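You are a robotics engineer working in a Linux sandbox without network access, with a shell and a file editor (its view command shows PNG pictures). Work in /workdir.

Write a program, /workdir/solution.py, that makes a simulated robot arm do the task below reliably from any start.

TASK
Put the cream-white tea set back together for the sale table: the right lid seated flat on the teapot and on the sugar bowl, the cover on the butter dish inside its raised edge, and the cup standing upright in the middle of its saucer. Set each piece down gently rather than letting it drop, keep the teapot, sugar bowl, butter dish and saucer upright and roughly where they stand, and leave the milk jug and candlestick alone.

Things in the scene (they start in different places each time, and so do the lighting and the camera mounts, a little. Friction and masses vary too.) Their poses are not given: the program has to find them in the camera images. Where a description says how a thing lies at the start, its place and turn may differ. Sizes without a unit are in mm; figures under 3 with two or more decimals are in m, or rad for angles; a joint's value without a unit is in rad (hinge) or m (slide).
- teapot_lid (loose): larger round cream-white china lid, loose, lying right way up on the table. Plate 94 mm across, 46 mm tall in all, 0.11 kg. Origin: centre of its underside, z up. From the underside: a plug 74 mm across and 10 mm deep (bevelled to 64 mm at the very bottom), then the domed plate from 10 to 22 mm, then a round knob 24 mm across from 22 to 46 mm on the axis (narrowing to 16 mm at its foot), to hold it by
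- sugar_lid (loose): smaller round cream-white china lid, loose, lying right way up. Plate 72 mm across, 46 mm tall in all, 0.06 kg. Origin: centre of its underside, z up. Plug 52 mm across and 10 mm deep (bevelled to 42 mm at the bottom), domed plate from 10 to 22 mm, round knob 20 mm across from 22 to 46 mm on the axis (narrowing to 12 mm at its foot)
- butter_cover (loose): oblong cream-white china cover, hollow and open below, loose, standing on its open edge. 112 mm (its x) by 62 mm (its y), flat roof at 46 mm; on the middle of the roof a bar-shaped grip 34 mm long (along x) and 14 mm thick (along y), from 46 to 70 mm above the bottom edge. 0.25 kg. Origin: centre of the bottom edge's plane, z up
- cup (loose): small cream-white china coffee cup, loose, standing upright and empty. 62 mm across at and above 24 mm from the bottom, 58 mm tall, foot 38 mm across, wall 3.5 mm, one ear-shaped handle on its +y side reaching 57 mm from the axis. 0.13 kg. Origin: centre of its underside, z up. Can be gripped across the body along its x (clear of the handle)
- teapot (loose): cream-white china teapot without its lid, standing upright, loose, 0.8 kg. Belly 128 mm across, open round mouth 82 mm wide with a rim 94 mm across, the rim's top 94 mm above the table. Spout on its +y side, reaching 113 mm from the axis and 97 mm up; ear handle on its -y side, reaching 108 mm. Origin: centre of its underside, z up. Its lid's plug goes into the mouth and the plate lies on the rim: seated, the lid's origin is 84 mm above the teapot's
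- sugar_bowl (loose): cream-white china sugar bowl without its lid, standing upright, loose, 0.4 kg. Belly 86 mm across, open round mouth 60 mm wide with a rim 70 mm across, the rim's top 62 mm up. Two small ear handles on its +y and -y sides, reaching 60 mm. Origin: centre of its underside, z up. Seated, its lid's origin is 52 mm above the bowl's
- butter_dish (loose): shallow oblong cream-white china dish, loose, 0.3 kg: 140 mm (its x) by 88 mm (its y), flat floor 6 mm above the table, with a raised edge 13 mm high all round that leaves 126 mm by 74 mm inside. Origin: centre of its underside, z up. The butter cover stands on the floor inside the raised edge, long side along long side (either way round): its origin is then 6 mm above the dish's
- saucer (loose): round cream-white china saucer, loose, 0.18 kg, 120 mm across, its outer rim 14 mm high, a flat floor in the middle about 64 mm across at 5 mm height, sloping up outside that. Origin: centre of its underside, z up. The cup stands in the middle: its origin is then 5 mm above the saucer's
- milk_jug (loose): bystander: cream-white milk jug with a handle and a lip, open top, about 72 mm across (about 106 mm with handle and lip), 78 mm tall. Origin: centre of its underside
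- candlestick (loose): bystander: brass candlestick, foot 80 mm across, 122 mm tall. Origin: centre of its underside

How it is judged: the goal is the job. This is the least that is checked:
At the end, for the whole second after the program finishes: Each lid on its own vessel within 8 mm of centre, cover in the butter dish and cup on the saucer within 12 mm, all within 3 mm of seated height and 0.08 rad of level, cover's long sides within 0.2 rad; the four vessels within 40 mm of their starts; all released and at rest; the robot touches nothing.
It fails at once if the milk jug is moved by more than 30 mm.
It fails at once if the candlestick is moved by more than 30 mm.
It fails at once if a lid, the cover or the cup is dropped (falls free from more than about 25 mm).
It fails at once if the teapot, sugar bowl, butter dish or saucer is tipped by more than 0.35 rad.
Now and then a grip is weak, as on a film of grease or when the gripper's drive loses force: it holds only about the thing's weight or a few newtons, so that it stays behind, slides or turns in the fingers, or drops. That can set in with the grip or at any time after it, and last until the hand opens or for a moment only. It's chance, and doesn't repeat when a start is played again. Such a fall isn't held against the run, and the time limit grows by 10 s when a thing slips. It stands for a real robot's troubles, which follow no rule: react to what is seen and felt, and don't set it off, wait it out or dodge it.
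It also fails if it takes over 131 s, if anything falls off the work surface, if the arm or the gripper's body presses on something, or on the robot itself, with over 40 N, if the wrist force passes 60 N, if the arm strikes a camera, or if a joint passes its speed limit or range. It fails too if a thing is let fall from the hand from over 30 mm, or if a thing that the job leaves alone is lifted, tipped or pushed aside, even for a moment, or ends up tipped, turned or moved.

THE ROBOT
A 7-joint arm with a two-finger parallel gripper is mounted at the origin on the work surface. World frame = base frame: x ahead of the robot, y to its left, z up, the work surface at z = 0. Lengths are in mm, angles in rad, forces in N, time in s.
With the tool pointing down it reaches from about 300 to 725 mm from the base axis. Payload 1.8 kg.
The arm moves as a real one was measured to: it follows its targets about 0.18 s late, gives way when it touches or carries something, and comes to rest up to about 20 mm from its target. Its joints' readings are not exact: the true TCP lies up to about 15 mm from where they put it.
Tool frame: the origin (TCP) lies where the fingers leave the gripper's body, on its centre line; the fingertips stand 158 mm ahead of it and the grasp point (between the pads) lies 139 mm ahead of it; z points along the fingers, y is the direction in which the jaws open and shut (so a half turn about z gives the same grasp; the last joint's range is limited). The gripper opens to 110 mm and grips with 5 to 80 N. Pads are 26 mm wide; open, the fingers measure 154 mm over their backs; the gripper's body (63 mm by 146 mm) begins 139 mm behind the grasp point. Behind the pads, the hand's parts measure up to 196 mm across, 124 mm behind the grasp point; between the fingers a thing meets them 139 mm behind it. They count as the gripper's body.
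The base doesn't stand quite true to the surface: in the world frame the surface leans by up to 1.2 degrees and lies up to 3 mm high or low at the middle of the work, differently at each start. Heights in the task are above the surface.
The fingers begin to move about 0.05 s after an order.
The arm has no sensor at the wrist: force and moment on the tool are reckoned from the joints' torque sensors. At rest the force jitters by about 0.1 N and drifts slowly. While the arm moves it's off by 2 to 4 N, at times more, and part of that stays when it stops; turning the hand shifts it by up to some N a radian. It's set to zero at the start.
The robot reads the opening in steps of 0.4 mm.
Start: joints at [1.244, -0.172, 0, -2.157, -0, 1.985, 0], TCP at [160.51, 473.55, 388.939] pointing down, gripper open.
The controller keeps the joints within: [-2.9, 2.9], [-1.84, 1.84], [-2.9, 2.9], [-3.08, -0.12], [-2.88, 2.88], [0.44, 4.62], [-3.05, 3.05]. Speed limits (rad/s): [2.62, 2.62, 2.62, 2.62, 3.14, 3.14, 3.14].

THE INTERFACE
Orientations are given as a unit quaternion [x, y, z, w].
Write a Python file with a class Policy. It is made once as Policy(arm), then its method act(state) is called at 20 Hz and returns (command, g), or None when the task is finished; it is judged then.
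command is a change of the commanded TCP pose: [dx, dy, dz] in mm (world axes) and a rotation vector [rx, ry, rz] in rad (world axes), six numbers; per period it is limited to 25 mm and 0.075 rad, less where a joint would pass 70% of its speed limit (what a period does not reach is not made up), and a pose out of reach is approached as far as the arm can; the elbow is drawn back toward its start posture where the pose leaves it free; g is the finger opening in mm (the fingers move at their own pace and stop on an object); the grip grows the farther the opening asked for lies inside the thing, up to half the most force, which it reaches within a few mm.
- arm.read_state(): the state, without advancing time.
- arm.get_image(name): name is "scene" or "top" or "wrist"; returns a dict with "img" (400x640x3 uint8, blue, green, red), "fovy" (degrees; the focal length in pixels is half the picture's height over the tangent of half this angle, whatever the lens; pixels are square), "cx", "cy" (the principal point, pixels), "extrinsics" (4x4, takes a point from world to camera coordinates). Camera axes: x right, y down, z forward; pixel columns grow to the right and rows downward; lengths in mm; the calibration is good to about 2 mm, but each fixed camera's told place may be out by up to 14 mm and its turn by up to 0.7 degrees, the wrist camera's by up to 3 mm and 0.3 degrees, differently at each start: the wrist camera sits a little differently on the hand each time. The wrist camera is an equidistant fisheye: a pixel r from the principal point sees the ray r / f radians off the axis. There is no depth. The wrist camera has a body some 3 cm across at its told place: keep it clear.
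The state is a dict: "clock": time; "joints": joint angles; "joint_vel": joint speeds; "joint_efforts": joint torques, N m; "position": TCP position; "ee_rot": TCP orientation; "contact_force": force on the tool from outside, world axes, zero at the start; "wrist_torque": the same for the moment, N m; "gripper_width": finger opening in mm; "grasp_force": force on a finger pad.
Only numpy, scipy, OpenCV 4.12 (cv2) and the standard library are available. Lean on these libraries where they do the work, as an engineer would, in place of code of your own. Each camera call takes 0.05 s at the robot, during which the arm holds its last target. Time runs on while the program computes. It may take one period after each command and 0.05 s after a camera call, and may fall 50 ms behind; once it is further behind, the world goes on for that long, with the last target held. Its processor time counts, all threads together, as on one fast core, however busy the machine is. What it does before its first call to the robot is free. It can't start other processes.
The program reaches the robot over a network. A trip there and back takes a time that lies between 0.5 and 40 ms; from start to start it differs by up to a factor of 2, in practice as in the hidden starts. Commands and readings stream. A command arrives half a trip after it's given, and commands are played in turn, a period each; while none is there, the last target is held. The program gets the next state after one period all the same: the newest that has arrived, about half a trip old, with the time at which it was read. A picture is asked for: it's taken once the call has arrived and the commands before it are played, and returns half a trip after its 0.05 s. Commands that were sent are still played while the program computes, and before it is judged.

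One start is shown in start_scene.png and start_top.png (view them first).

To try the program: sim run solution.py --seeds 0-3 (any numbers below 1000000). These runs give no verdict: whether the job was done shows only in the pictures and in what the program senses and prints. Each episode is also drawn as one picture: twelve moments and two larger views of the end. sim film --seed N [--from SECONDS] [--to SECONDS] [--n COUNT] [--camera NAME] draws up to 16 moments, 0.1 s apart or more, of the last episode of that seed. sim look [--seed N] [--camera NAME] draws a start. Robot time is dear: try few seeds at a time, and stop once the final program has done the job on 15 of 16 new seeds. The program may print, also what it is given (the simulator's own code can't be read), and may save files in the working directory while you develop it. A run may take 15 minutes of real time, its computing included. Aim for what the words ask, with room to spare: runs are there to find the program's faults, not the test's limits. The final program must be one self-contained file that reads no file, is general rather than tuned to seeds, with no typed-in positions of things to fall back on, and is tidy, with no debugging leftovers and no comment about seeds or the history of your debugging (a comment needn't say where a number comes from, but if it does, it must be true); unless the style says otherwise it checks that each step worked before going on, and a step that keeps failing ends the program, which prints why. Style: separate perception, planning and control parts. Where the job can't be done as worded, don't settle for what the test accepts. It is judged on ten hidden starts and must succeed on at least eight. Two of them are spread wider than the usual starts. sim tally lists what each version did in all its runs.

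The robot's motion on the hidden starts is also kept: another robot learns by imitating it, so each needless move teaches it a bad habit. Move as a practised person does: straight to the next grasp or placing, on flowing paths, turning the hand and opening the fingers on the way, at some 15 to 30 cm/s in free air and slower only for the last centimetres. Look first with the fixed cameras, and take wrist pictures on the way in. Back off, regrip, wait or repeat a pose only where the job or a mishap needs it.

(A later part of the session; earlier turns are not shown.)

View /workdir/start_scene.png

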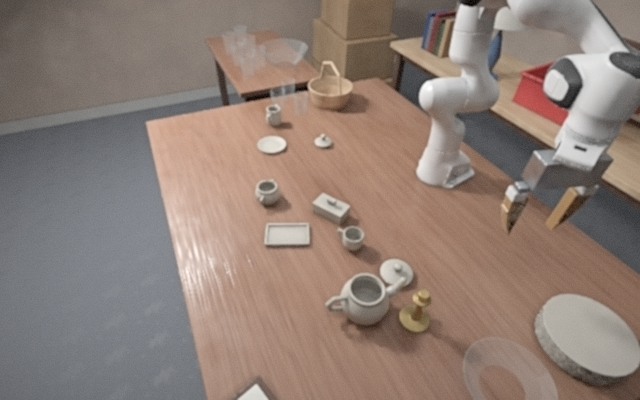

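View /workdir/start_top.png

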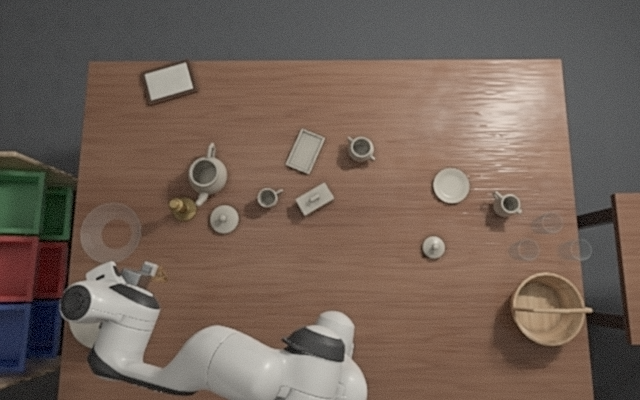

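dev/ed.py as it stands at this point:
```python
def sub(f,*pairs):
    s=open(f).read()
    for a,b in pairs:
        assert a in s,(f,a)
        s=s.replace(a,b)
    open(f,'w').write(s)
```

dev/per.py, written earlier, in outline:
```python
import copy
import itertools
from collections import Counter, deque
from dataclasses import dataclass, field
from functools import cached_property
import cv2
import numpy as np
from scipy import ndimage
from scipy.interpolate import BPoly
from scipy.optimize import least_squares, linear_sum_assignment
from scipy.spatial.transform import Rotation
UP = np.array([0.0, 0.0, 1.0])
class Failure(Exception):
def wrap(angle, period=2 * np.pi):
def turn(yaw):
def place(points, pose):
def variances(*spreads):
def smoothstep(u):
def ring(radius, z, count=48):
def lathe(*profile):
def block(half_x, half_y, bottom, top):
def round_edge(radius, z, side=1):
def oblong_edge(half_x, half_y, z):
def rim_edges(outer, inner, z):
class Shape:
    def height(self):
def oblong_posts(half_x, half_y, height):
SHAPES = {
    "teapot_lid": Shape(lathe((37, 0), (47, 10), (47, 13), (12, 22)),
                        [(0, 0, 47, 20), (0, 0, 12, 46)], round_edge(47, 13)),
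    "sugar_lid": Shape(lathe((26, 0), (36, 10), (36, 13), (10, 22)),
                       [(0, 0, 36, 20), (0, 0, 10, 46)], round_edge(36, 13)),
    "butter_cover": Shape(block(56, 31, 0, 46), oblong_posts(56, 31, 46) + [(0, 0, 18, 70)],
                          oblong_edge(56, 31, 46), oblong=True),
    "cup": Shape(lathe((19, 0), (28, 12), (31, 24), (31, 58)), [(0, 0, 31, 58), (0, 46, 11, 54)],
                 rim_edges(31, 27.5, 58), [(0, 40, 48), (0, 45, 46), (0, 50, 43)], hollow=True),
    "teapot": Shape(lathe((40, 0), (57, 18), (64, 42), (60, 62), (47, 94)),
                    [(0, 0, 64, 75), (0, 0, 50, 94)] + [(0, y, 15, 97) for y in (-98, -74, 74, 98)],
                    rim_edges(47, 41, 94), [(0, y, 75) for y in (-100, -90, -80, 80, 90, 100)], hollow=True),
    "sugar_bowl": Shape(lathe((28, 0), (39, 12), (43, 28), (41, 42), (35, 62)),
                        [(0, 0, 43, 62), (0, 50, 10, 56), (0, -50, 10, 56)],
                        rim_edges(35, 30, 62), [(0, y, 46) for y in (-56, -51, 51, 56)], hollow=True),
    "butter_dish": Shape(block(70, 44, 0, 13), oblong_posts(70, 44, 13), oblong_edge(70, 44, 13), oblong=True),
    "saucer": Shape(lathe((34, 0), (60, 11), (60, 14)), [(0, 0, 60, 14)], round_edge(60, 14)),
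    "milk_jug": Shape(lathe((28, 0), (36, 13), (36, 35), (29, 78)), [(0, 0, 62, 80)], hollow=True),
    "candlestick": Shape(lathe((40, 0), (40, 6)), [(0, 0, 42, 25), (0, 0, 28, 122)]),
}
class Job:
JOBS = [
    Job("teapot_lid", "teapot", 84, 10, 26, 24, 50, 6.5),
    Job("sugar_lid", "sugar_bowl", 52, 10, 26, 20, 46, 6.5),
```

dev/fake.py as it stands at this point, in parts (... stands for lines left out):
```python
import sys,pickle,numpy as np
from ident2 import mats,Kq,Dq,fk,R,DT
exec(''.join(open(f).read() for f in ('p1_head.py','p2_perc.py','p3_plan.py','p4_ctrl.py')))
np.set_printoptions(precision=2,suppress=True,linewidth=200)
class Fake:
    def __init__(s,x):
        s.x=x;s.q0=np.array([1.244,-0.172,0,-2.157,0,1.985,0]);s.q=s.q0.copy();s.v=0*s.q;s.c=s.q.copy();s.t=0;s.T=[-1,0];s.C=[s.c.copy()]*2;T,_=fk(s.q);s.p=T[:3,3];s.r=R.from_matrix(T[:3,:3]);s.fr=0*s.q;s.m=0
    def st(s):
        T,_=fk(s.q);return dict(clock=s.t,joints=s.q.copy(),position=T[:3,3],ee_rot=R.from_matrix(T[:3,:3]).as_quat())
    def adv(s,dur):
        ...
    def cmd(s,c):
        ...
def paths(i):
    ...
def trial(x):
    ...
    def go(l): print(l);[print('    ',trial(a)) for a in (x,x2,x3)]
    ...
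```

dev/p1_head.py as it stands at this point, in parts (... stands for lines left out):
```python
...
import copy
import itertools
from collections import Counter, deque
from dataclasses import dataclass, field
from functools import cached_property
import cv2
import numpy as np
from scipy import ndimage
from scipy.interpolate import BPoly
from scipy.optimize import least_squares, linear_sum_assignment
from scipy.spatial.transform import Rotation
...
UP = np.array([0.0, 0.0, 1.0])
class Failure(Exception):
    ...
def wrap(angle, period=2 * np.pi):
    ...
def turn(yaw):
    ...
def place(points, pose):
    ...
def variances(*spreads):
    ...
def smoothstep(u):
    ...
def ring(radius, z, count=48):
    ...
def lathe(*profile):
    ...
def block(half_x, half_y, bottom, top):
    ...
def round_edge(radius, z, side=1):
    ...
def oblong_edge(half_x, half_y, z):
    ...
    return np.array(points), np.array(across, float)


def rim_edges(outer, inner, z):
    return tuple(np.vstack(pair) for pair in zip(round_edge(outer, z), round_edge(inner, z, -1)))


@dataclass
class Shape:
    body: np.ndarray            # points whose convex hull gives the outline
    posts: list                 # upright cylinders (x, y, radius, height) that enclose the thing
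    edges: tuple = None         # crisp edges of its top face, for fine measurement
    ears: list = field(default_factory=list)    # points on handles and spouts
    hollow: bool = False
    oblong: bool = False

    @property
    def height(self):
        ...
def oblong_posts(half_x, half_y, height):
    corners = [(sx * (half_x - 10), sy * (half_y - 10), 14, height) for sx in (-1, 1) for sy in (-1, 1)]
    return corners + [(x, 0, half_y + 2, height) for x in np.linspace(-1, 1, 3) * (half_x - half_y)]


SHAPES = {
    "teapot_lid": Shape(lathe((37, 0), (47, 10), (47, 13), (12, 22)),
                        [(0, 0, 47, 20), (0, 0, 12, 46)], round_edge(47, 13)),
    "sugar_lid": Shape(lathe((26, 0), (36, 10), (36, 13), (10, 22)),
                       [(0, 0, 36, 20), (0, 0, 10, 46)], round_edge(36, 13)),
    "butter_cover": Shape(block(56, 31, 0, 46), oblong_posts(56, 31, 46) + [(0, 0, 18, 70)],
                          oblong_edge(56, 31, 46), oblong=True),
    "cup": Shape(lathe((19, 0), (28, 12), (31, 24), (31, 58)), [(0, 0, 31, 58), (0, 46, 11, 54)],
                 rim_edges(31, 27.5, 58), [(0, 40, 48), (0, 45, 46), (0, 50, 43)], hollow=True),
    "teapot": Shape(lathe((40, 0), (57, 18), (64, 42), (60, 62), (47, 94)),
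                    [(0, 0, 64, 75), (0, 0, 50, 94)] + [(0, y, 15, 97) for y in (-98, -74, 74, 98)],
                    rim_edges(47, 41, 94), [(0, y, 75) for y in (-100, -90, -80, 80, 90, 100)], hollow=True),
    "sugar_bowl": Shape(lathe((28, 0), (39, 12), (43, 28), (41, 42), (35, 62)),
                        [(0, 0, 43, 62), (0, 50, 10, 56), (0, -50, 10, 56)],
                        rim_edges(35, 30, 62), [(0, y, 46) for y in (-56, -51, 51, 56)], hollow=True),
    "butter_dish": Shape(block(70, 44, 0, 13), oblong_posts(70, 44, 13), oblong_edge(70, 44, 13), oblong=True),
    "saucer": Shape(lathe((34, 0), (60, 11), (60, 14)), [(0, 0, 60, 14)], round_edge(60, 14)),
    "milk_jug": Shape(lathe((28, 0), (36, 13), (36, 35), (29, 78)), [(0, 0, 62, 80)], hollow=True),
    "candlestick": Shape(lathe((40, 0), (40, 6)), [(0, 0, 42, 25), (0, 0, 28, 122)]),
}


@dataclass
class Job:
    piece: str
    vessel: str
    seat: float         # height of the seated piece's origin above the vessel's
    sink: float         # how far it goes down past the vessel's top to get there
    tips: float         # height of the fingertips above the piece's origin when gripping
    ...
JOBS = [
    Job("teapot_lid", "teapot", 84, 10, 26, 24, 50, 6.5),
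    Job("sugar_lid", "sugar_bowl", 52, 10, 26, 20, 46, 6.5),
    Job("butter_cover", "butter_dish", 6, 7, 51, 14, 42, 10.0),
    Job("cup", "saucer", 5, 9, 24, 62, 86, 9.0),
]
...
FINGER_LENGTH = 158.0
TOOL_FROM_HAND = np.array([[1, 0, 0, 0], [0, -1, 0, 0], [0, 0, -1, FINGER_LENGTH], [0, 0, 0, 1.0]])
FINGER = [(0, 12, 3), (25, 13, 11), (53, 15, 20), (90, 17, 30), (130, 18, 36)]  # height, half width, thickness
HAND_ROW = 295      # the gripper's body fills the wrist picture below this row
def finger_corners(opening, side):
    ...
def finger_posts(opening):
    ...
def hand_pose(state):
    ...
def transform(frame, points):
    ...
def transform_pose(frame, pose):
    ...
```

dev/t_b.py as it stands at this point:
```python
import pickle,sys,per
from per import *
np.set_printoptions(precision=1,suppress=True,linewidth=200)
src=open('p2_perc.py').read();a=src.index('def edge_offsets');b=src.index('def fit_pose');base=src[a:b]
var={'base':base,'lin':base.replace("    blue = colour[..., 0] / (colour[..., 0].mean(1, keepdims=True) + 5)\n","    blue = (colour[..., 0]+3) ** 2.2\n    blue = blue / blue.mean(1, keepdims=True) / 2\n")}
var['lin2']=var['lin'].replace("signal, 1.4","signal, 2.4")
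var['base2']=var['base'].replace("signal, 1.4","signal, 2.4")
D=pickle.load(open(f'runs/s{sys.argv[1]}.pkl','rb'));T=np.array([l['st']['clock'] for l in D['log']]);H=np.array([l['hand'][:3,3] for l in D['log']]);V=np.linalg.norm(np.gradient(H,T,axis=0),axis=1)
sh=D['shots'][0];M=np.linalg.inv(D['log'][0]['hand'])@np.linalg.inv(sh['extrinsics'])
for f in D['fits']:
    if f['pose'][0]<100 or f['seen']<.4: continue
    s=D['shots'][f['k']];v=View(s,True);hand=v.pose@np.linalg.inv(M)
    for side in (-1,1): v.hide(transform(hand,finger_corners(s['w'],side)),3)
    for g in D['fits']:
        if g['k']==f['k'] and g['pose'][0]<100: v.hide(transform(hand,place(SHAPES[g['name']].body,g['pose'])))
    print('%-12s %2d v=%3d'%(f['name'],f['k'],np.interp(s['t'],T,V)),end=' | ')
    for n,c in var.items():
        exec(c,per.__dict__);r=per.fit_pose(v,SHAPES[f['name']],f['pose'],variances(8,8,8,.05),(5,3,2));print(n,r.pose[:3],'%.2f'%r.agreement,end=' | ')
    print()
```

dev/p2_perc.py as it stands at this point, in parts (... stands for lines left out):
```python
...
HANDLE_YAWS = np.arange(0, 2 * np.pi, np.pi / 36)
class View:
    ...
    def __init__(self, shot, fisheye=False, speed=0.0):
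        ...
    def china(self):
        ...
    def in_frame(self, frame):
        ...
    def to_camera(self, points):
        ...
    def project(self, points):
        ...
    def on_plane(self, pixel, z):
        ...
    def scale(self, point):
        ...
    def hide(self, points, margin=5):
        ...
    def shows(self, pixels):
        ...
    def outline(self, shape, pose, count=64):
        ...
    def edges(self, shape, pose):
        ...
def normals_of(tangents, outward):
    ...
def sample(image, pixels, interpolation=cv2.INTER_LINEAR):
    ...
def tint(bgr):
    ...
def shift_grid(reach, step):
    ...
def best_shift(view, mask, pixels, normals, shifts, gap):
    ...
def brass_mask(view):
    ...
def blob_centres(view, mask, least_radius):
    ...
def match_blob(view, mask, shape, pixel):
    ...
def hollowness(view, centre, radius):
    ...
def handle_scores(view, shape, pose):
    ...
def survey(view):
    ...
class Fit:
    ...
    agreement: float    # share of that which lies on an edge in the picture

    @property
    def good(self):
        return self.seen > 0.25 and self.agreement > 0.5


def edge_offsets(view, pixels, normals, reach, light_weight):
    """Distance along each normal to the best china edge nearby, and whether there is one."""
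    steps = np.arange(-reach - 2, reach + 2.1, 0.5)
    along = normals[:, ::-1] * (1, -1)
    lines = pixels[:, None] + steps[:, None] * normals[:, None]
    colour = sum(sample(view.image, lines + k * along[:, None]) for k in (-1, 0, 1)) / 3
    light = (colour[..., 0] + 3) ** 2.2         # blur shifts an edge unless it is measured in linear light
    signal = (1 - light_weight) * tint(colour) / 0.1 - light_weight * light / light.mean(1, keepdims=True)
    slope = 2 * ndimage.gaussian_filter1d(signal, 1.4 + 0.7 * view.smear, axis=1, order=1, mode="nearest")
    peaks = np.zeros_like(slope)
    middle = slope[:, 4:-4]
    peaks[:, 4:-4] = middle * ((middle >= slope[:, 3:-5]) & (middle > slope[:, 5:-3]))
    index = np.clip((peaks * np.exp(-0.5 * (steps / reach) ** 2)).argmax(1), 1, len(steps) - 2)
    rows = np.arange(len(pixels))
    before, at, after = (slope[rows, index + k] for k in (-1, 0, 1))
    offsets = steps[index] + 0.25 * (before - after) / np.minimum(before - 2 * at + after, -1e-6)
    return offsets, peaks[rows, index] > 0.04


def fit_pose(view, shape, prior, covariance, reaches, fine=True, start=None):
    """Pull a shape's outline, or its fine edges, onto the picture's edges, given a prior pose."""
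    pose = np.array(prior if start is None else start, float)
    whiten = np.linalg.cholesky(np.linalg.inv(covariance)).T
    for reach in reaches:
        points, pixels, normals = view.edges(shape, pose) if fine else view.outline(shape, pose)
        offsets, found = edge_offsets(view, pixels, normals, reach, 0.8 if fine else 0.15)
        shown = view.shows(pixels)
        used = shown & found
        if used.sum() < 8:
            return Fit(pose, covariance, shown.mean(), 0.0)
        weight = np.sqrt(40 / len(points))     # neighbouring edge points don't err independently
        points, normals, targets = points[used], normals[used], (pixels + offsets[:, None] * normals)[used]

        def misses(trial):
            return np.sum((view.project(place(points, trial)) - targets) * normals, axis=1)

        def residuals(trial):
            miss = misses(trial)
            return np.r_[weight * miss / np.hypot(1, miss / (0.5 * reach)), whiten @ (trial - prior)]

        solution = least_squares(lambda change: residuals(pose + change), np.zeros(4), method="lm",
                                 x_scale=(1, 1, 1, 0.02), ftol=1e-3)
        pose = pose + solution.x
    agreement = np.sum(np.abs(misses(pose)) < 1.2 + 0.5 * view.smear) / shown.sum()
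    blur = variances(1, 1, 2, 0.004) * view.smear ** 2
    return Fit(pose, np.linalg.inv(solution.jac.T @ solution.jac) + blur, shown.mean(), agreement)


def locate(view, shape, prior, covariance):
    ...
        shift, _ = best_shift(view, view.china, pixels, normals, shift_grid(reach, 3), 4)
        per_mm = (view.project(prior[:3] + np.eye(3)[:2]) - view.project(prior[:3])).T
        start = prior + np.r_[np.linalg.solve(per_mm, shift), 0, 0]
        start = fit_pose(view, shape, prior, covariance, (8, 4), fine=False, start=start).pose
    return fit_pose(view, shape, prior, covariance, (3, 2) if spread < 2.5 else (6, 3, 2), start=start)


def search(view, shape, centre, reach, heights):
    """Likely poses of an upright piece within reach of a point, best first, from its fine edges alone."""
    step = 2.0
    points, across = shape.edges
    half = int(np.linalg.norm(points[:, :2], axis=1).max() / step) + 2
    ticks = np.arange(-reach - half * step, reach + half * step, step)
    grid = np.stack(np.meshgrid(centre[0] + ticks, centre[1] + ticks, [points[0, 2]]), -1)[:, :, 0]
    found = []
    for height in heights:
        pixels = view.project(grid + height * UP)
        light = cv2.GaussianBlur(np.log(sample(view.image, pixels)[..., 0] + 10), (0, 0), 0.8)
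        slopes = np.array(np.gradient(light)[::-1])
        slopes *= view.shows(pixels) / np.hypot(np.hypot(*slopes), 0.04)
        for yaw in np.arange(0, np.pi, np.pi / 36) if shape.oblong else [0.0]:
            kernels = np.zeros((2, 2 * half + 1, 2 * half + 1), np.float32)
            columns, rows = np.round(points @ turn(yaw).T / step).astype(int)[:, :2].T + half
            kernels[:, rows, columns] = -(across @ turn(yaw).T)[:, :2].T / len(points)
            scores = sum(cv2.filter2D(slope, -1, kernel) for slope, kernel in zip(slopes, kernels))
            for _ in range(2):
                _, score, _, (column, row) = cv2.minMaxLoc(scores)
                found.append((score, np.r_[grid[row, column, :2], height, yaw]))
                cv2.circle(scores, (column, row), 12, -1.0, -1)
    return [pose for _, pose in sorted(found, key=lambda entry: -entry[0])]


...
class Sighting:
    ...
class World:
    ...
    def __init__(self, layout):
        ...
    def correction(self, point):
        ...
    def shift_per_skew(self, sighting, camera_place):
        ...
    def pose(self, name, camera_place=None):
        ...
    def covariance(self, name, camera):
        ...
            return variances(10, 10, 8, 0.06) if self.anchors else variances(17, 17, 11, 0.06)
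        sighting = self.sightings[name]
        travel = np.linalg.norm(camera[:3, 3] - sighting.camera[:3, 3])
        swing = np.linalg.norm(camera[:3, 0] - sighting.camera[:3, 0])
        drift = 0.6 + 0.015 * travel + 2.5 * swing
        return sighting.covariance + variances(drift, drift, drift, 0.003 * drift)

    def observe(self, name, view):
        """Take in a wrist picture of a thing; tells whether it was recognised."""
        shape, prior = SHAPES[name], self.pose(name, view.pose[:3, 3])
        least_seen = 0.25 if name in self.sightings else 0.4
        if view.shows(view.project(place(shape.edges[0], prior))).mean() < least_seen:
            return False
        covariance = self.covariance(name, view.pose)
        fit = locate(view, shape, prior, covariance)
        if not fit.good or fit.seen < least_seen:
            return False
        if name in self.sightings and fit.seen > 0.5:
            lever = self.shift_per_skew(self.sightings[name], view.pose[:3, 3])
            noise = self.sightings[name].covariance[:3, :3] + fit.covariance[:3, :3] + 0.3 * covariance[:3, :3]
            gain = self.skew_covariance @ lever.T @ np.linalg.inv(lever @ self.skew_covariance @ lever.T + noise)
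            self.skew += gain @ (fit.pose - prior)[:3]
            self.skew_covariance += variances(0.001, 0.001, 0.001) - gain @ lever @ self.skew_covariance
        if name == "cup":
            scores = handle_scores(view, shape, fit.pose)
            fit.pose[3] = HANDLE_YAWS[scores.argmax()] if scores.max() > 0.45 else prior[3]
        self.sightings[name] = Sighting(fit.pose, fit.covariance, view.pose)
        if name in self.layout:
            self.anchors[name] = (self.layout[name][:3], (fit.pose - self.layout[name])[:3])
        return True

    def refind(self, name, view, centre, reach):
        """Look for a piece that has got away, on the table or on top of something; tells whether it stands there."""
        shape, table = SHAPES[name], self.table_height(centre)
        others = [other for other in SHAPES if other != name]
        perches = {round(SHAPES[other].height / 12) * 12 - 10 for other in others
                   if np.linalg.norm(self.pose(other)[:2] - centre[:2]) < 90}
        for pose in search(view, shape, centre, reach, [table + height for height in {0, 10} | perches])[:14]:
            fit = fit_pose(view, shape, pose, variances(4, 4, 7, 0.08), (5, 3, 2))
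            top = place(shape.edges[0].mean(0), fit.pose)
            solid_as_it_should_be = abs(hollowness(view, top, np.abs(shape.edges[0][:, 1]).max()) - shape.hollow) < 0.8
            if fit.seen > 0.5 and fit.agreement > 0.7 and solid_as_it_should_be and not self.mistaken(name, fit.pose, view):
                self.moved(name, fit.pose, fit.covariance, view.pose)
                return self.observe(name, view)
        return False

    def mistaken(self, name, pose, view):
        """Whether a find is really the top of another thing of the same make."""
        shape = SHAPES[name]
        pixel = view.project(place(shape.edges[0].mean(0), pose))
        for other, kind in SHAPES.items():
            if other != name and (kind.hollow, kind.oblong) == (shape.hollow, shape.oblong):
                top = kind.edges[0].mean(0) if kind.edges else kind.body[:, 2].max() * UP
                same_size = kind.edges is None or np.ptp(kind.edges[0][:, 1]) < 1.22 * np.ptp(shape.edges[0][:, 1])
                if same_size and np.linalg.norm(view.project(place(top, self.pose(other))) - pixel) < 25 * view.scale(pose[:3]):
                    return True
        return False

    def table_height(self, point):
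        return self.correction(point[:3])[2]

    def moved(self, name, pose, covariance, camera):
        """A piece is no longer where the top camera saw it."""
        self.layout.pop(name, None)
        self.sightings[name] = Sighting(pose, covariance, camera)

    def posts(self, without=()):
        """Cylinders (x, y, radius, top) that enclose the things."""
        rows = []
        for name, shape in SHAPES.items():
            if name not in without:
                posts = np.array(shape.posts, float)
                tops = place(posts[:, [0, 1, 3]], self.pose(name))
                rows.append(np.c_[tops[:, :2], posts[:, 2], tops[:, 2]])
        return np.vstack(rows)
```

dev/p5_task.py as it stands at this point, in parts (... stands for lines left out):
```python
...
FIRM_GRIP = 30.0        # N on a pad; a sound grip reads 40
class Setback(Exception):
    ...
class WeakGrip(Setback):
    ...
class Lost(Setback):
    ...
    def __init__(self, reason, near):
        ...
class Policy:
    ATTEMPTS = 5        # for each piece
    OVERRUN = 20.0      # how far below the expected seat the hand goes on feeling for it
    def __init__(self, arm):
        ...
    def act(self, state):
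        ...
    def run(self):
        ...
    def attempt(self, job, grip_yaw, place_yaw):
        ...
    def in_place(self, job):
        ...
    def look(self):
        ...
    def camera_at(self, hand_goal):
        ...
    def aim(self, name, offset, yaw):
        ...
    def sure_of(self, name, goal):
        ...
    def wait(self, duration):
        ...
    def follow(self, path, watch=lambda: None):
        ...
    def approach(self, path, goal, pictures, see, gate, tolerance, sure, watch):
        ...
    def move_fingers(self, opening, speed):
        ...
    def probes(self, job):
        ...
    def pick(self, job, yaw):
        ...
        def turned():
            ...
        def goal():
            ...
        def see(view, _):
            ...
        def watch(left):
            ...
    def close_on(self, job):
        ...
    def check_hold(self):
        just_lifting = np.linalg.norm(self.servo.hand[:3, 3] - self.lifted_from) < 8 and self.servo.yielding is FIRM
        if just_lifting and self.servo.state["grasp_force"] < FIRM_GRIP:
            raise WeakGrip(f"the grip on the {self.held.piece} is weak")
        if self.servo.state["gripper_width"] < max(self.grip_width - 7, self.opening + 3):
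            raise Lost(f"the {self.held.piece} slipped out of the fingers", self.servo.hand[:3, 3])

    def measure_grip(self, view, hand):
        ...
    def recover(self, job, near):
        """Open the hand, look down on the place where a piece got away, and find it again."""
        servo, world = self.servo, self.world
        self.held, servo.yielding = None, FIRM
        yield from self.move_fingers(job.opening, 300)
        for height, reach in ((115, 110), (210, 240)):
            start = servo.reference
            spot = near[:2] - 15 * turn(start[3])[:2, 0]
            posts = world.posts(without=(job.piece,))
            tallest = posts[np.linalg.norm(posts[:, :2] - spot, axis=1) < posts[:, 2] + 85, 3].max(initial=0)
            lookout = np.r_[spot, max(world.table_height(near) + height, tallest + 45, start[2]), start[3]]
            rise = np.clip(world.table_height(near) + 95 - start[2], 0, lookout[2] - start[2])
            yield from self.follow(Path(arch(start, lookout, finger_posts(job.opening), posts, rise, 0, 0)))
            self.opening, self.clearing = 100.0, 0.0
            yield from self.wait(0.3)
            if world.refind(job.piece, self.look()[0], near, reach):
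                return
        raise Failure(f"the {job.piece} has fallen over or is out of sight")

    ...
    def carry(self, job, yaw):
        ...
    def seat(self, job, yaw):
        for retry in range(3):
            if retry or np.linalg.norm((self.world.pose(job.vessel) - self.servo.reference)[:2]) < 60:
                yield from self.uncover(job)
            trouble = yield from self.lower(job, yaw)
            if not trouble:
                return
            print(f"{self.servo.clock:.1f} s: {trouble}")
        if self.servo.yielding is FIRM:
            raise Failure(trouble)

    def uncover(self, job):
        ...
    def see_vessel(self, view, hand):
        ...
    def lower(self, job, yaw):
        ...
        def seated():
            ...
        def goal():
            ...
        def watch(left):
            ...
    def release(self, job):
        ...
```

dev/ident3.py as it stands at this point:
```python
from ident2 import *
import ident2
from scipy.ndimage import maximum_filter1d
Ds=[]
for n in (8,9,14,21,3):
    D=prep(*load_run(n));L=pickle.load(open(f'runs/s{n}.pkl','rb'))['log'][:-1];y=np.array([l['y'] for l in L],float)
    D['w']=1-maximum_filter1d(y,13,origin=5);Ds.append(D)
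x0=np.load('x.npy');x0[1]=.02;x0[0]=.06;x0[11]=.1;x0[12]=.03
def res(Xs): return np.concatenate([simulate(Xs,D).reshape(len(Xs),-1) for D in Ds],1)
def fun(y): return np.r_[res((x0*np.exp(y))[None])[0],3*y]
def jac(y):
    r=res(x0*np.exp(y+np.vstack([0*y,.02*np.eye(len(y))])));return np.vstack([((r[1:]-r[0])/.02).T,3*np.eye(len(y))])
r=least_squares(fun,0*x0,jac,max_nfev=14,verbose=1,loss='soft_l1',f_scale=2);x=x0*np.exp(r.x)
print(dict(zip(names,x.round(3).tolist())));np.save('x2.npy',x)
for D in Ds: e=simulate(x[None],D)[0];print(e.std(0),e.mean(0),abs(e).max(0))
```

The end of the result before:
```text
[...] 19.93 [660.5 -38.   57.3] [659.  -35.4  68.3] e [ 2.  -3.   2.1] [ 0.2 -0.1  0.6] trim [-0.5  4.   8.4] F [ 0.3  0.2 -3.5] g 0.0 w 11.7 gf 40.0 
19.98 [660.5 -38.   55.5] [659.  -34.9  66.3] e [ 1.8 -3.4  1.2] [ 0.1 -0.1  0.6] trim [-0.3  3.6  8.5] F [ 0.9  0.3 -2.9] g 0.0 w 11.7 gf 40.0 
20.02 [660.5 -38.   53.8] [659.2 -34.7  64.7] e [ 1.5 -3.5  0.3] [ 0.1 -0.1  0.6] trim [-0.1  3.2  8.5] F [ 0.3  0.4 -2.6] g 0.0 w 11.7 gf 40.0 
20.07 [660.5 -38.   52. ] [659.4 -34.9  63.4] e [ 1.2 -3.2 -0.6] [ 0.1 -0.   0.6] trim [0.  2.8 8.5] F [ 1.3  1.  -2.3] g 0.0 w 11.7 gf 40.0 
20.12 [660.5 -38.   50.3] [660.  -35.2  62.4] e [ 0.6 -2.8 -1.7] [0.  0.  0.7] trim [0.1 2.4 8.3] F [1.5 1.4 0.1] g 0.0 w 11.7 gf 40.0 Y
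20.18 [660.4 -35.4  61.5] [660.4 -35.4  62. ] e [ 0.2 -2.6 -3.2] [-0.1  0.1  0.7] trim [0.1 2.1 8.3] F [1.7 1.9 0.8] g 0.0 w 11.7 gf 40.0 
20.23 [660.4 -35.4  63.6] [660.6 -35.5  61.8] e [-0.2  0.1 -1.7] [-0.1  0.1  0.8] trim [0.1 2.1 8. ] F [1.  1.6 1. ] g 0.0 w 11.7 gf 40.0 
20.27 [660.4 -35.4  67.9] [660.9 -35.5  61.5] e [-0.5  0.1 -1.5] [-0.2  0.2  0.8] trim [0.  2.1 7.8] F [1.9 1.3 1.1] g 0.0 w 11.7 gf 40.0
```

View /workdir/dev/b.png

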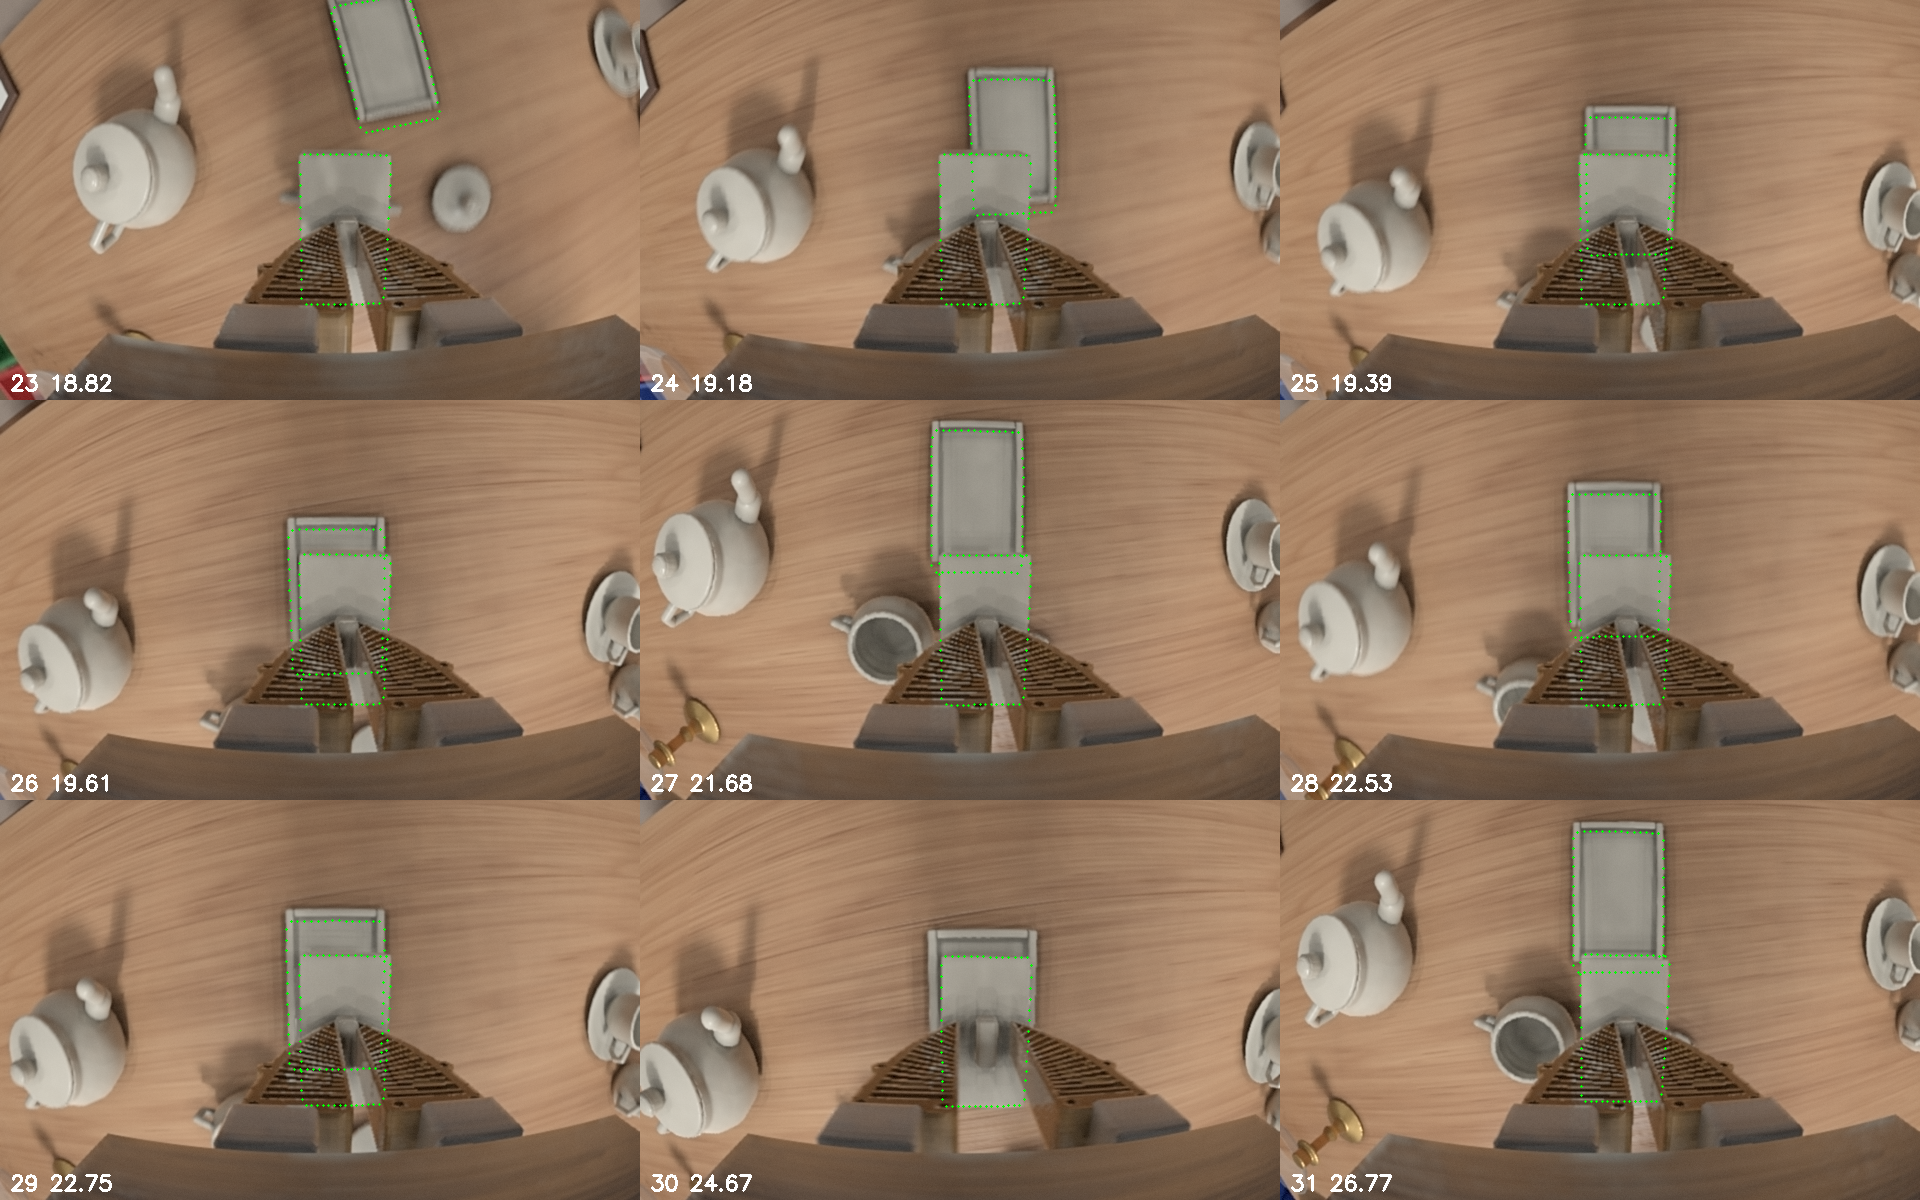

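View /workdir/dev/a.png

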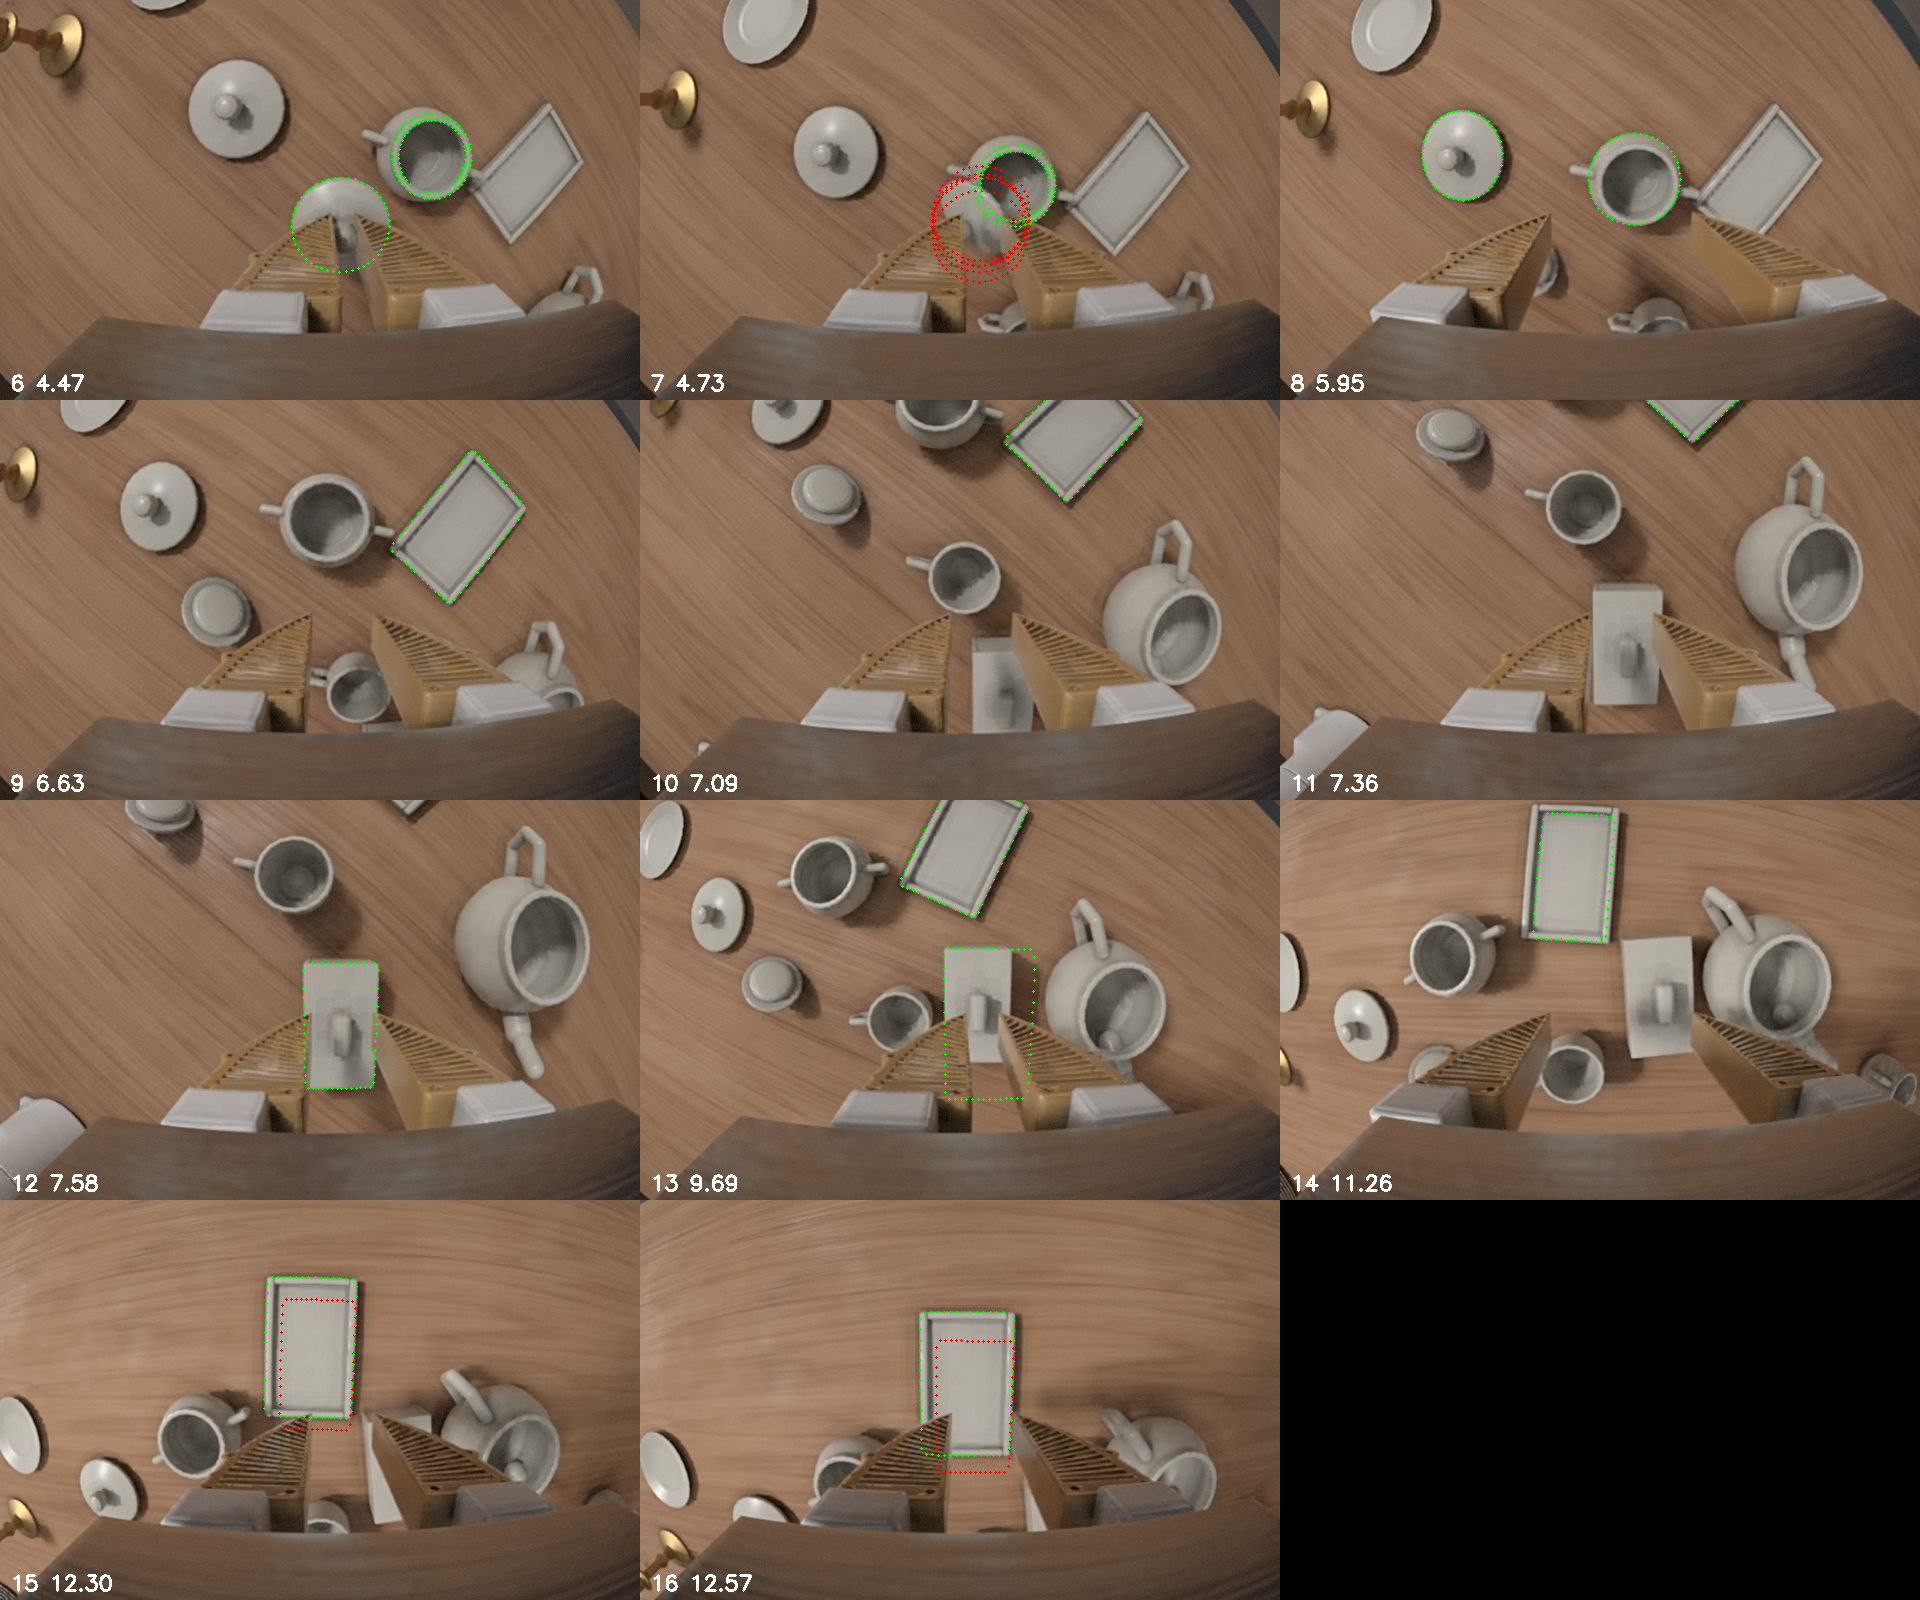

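```bash
cd /workdir/dev; python3 - <<'E'
from ed import sub
sub('p1_head.py',("    oblong: bool = False\n\n","    oblong: bool = False\n    flat: bool = False          # its fine edges are also its border against the wood\n\n"),
('oblong_posts(70, 44, 13), oblong_edge(70, 44, 13), oblong=True)','oblong_posts(70, 44, 13), oblong_edge(70, 44, 13),\n                         oblong=True, flat=True)'),("round_edge(60, 14))","round_edge(60, 14), flat=True)"))
s=open('p2_perc.py').read()
a=s.index("    def observe(self");b=s.index("    def table_height")
s=s[:a]+'''    def observe(self, name, view):
        """Take in a wrist picture of a thing; tells whether it was recognised."""
        shape, prior = SHAPES[name], self.pose(name, view.pose[:3, 3])
        last = self.sightings.get(name)
        in_view = view.shows(view.project(place(shape.edges[0], prior))).mean()
        aside = np.linalg.norm(prior[:2] - view.pose[:2, 3]) / (view.pose[2, 3] - prior[2])
        if in_view < (0.25 if last else 0.4) or aside > 0.85:
            return False
        covariance = self.covariance(name, view.pose)
        fit = locate(view, shape, prior, covariance)
        if last and fit.agreement < 0.7 and in_view > 0.5:      # the last sighting may be wrong or out of date
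            afresh = locate(view, shape, prior, covariance + variances(8, 8, 4, 0.06))
            if afresh.agreement > fit.agreement + 0.2:
                fit, last = afresh, None
        if not fit.good:
            return False
        if last and fit.seen > 0.5:
            self.learn_skew(last, view, fit.pose - prior, last.covariance + fit.covariance + 0.3 * covariance)
        if name == "cup":
            scores = handle_scores(view, shape, fit.pose)
            fit.pose[3] = HANDLE_YAWS[scores.argmax()] if scores.max() > 0.45 else prior[3]
        self.sightings[name] = Sighting(fit.pose, fit.covariance, view.pose)
        if name in self.layout:
            self.anchors[name] = (self.layout[name][:3], (fit.pose - self.layout[name])[:3])
        return True

    def learn_skew(self, last, view, surprise, noise):
        lever = self.shift_per_skew(last, view.pose[:3, 3])
        gain = self.skew_covariance @ lever.T @ np.linalg.inv(lever @ self.skew_covariance @ lever.T + noise[:3, :3])
        self.skew += gain @ surprise[:3]
        self.skew_covariance += variances(0.001, 0.001, 0.001) - gain @ lever @ self.skew_covariance

    def doubt(self, name):
        """A thing may have been knocked."""
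        if name in self.sightings:
            self.sightings[name].covariance = variances(9, 9, 4, 0.1)

    def refind(self, job, view, centre, reach):
        """Look for a piece that has got away, on the table or on a vessel; tells whether it stands there."""
        shape, table = SHAPES[job.piece], self.table_height(centre)
        others = {name: self.pose(name) for name in SHAPES if name != job.piece}
        perches = [name for name, pose in others.items() if (SHAPES[name].flat or name == job.vessel)
                   and np.linalg.norm(pose[:2] - centre[:2]) < reach + 60]
        for name, pose in others.items():
            if name not in perches:
                view.hide(place(SHAPES[name].body, pose), 1)
        bare_table = copy.deepcopy(view)
        for name in perches:
            bare_table.hide(place(SHAPES[name].body, others[name]), 1)
        places = [(bare_table, centre, reach, table)]
        places += [(view, others[name], 70, others[name][2] + SHAPES[name].height - 5) for name in perches]
        fits = [fit_pose(picture, shape, pose, variances(4, 4, 6, 0.08), (5, 3, 2))
                for picture, *where in places for pose in search(picture, shape, *where)[:5]]
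        fits = [fit for fit in fits if fit.seen > 0.5 and fit.agreement > 0.65 and right_way_up(view, shape, fit.pose)]
        if fits:
            best = max(fits, key=lambda fit: fit.agreement + 0.3 * fit.seen)
            self.moved(job.piece, best.pose, best.covariance + variances(3, 3, 3, 0.03), view.pose)
        for name in (other.piece for other in JOBS if other is not job):
            if np.linalg.norm(others[name][:2] - centre[:2]) < 150:
                self.doubt(name)
        return bool(fits)

'''+s[b:]
a=s.index("def search(");b=s.index("@dataclass\nclass Sighting")
s=s[:a]+'''def search(view, shape, centre, reach, height):
    """Likely poses of an upright piece within reach of a point, best first, from its fine edges alone."""
    step = 2.0
    points, across = shape.edges
    half = int(np.linalg.norm(points[:, :2], axis=1).max() / step) + 2
    ticks = np.arange(-reach - half * step, reach + half * step, step)
    grid = np.stack(np.meshgrid(centre[0] + ticks, centre[1] + ticks, [height + points[0, 2]]), -1)[:, :, 0]
    pixels = view.project(grid)
    light = cv2.GaussianBlur(np.log(sample(view.image, pixels)[..., 0] + 10), (0, 0), 1.0)
    slopes = np.array(np.gradient(light)[::-1])
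    slopes *= view.shows(pixels) / np.hypot(np.hypot(*slopes), 0.03)
    found = []
    for yaw in np.arange(0, np.pi, np.pi / 30) if shape.oblong else [0.0]:
        kernels = np.zeros((2, 2 * half + 1, 2 * half + 1), np.float32)
        columns, rows = np.round(points @ turn(yaw).T / step).astype(int)[:, :2].T + half
        kernels[:, rows, columns] = -(across @ turn(yaw).T)[:, :2].T / len(points)
        scores = sum(cv2.filter2D(slope, -1, kernel) for slope, kernel in zip(slopes, kernels))
        for _ in range(3):
            _, score, _, (column, row) = cv2.minMaxLoc(scores)
            found.append((score, np.r_[grid[row, column, :2], height, yaw]))
            cv2.circle(scores, (column, row), 6, -1.0, -1)
    return [pose for _, pose in sorted(found, key=lambda entry: -entry[0])]


def right_way_up(view, shape, pose):
    """Whether what lies inside a piece's fine edges is as it should be: a hollow, or a plain top with a grip."""
    points = shape.edges[0]
    middle = points.mean(0)
    if abs(hollowness(view, place(middle, pose), np.abs(points[:, 1]).max()) - shape.hollow) > 0.8:
        return False
    if shape.hollow:
        return True
    slopes = np.hypot(*np.gradient(cv2.GaussianBlur(np.log(view.image[..., 0] + 10), (0, 0), 0.8)))
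    grip = lathe(*itertools.product((4, 8, 12), (shape.height - 20, shape.height - 4)))
    top = middle + np.vstack([(points - middle) * part for part in np.linspace(0.6, 0.88, 6)])
    on_grip, on_top = (sample(slopes, view.project(place(where, pose))) for where in (grip, top))
    return np.percentile(on_grip, 85) > max(0.02, 1.3 * np.percentile(on_top, 85))


'''+s[b:]
open('p2_perc.py','w').write(s)
sub('p2_perc.py',("def edge_offsets(view, pixels, normals, reach, light_weight):","def edge_offsets(view, pixels, normals, reach, light_weight, on_wood):"),
("    index = np.clip((peaks","    if on_wood:\n        redness = tint(colour)\n        rise = ndimage.shift(redness, (0, -6), order=0, mode=\"nearest\") - ndimage.shift(redness, (0, 6), order=0, mode=\"nearest\")\n        peaks *= np.clip((rise - 0.012) / 0.03, 0, 1)\n    index = np.clip((peaks"),
("0.8 if fine else 0.15)","0.8 if fine else 0.15, shape.flat)"),
("    agreement = np.sum(np.abs(misses(pose)) < 1.2 + 0.5 * view.smear) / shown.sum()\n",'''    agrees = used.copy()
    agrees[used] = np.abs(misses(pose)) < 1.2 + 0.5 * view.smear
    agreement = agrees[shown].mean()
    if fine and shape.oblong:       # two or three sides also fit a wrong place, so each side in view must agree
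        sides = [shown & (np.arange(len(shown)) % 2 == k % 2) & (np.arange(len(shown)) // 28 == k // 2) for k in range(4)]
        agreement = min([agreement] + [agrees[side].mean() + 0.4 for side in sides if side.sum() >= 5])
'''))
sub('p2_perc.py',("[shown & (np.arange(len(shown)) % 2 == k % 2) & (np.arange(len(shown)) // 28 == k // 2) for k in range(4)]","[shown & (shape.edges[1] @ direction > 0.5) for direction in ring(1, 0, 4)]"))
sub('p5_task.py',("world.refind(job.piece, self.look()[0]","world.refind(job, self.look()[0]"),
("        self.held, servo.yielding = None, FIRM\n","        self.held, servo.yielding = None, FIRM\n        world.doubt(job.vessel)\n"),
("            if world.refind(job, self.look()[0], near, reach):\n","            view, _ = self.look()\n            world.observe(job.vessel, view)\n            if world.refind(job, view, near, reach):\n"),
("            print(f\"{self.servo.clock:.1f} s: {trouble}\")\n","            print(f\"{self.servo.clock:.1f} s: {trouble}\")\n            self.world.doubt(job.vessel)\n"),
('''        if self.servo.state["gripper_width"] < max(self.grip_width - 7, self.opening + 3):
''','''        if self.servo.state["grasp_force"] < 1 and self.servo.state["gripper_width"] < self.grip_width - 1:
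'''))
E
cat p1_head.py p2_perc.py > per.py
cat > replay.py <<'E'
"""replay recorded wrist pictures through the current World"""
import pickle,sys
from per import *
import per
np.set_printoptions(precision=1,suppress=True,linewidth=200)
def views(D):
    T=np.array([l['st']['clock'] for l in D['log']]);H=np.array([l['hand'][:3,3] for l in D['log']]);V=np.linalg.norm(np.gradient(H,T,axis=0),axis=1)
    M=np.linalg.inv(D['log'][0]['hand'])@np.linalg.inv(D['shots'][0]['extrinsics'])
    def get(k):
        s=D['shots'][k];v=View(s,True,np.interp(s['t'],T,V));hand=v.pose@np.linalg.inv(M)
        for side in (-1,1): v.hide(transform(hand,finger_corners(s['w'],side)),3)
        g=[g for g in D['fits'] if g['k']==k and g['pose'][0]<100]
        if g: v.hide(transform(hand,place(SHAPES[g[0]['name']].body,g[0]['pose'])))
        return v
    return get
if __name__=='__main__':
  for n in sys.argv[2:]:
    D=pickle.load(open(f'runs/s{n}.pkl','rb'));get=views(D);w=World(survey(View(D['shots'][1])));done=set()
    for f in D['fits']:
        if f['pose'][0]<100 or (f['k'],f['name']) in done: continue
        done.add((f['k'],f['name']));ok=w.observe(f['name'],get(f['k']))
        if sys.argv[1] in f['name']: print(n,f['k'],f['name'],ok,w.pose(f['name'])[:3],'was',f['pose'][:3],'%.2f %.2f'%(f['seen'],f['agr']))
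E
python3 replay.py dish 9026 25 27 | head -40
cat > t_r.py <<'E'
from replay import *
import time
D=pickle.load(open('runs/s9024.pkl','rb'));get=views(D)
for k,j,near in ((8,1,(545,62,0)),(9,1,(545,62,0)),(14,2,(520,-140,0)),(8,0,(640,150,0)),(10,3,(470,-40,0)),(11,2,(420,-180,0))):
    w=World(survey(View(D['shots'][1])))
    for q in range(2,6): w.observe('sugar_lid',get(q))
    t=time.time();ok=w.refind(JOBS[j],get(k),np.array(near,float),110);print(k,JOBS[j].piece,ok,w.pose(JOBS[j].piece),round(time.time()-t,2))
E
python3 t_r.py
```

```text
9026 19 butter_dish True [668.7 -34.9  11.2] was [662.  -37.3   6.5] 1.00 0.91
9026 23 butter_dish True [673.2 -38.1   5. ] was [661.5 -36.4   4.2] 0.80 0.62
9026 24 butter_dish True [672.5 -41.2   2.9] was [661.3 -39.2   2.8] 0.70 0.82
9026 25 butter_dish True [671.2 -41.6   2. ] was [660.4 -39.5   1.9] 0.38 0.90
9026 26 butter_dish True [670.1 -40.2   1.7] was [659.4 -38.5   1.7] 0.48 0.93
9026 27 butter_dish True [670.6 -39.5   1. ] was [660.2 -37.7   1. ] 0.71 0.90
9026 28 butter_dish True [671.8 -40.2   0.4] was [660.9 -38.3   0.6] 0.61 0.88
9026 29 butter_dish True [670.8 -39.7   0.3] was [660.3 -37.9   0.6] 0.48 0.93
9026 31 butter_dish True [670.9 -39.5   0.7] was [660.3 -37.7   0.7] 0.71 0.93
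9026 32 butter_dish True [671.4 -40.4   0.3] was [660.9 -38.6   0.5] 0.46 0.92
9026 33 butter_dish True [670.8 -40.2   0. ] was [660.3 -38.4   0.1] 0.50 0.93
25 2 butter_dish False [697.  216.9   3.5] was [696.3 215.6   7.8] 0.50 1.00
25 4 butter_dish False [696.6 215.1   2.1] was [697.1 212.3   7.6] 0.25 1.00
25 5 butter_dish False [696.7 214.3   3.5] was [697.1 212.1   5.8] 0.39 1.00
25 6 butter_dish True [698.4 210.5   2. ] was [697.4 210.8   4.9] 0.61 1.00
25 7 butter_dish True [698.3 208.4   1.2] was [698.  208.6   3.3] 0.84 1.00
25 8 butter_dish True [697.9 207.5  -0.1] was [697.9 207.5   2.2] 0.64 1.00
25 9 butter_dish True [697.2 207.5   0. ] was [697.3 207.4   2.1] 0.50 1.00
27 33 butter_dish True [ 625.2 -284.3    2.9] was [ 624.2 -284.     4.7] 1.00 1.00
27 34 butter_dish True [ 623.6 -284.6    2.8] was [ 622.8 -284.6    4.7] 0.91 0.98
27 35 butter_dish True [ 622.7 -285.     2.7] was [ 622.3 -285.3    4.2] 0.52 1.00
27 36 butter_dish True [ 622.1 -285.     3. ] was [ 621.9 -285.5    4.2] 0.46 1.00
8 sugar_lid False [466.9  80.7   0.8   0. ] 0.09
9 sugar_lid False [466.9  80.7   0.8   0. ] 0.1
14 butter_cover False [ 423.9 -181.9    0.8    0.7] 0.15
8 teapot_lid True [517.8 205.5   2.6   0. ] 0.03
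10 cup True [491.7 -71.7  -0.7   0. ] 0.02
11 butter_cover False [ 423.9 -181.9    0.8    0.7] 0.13
```

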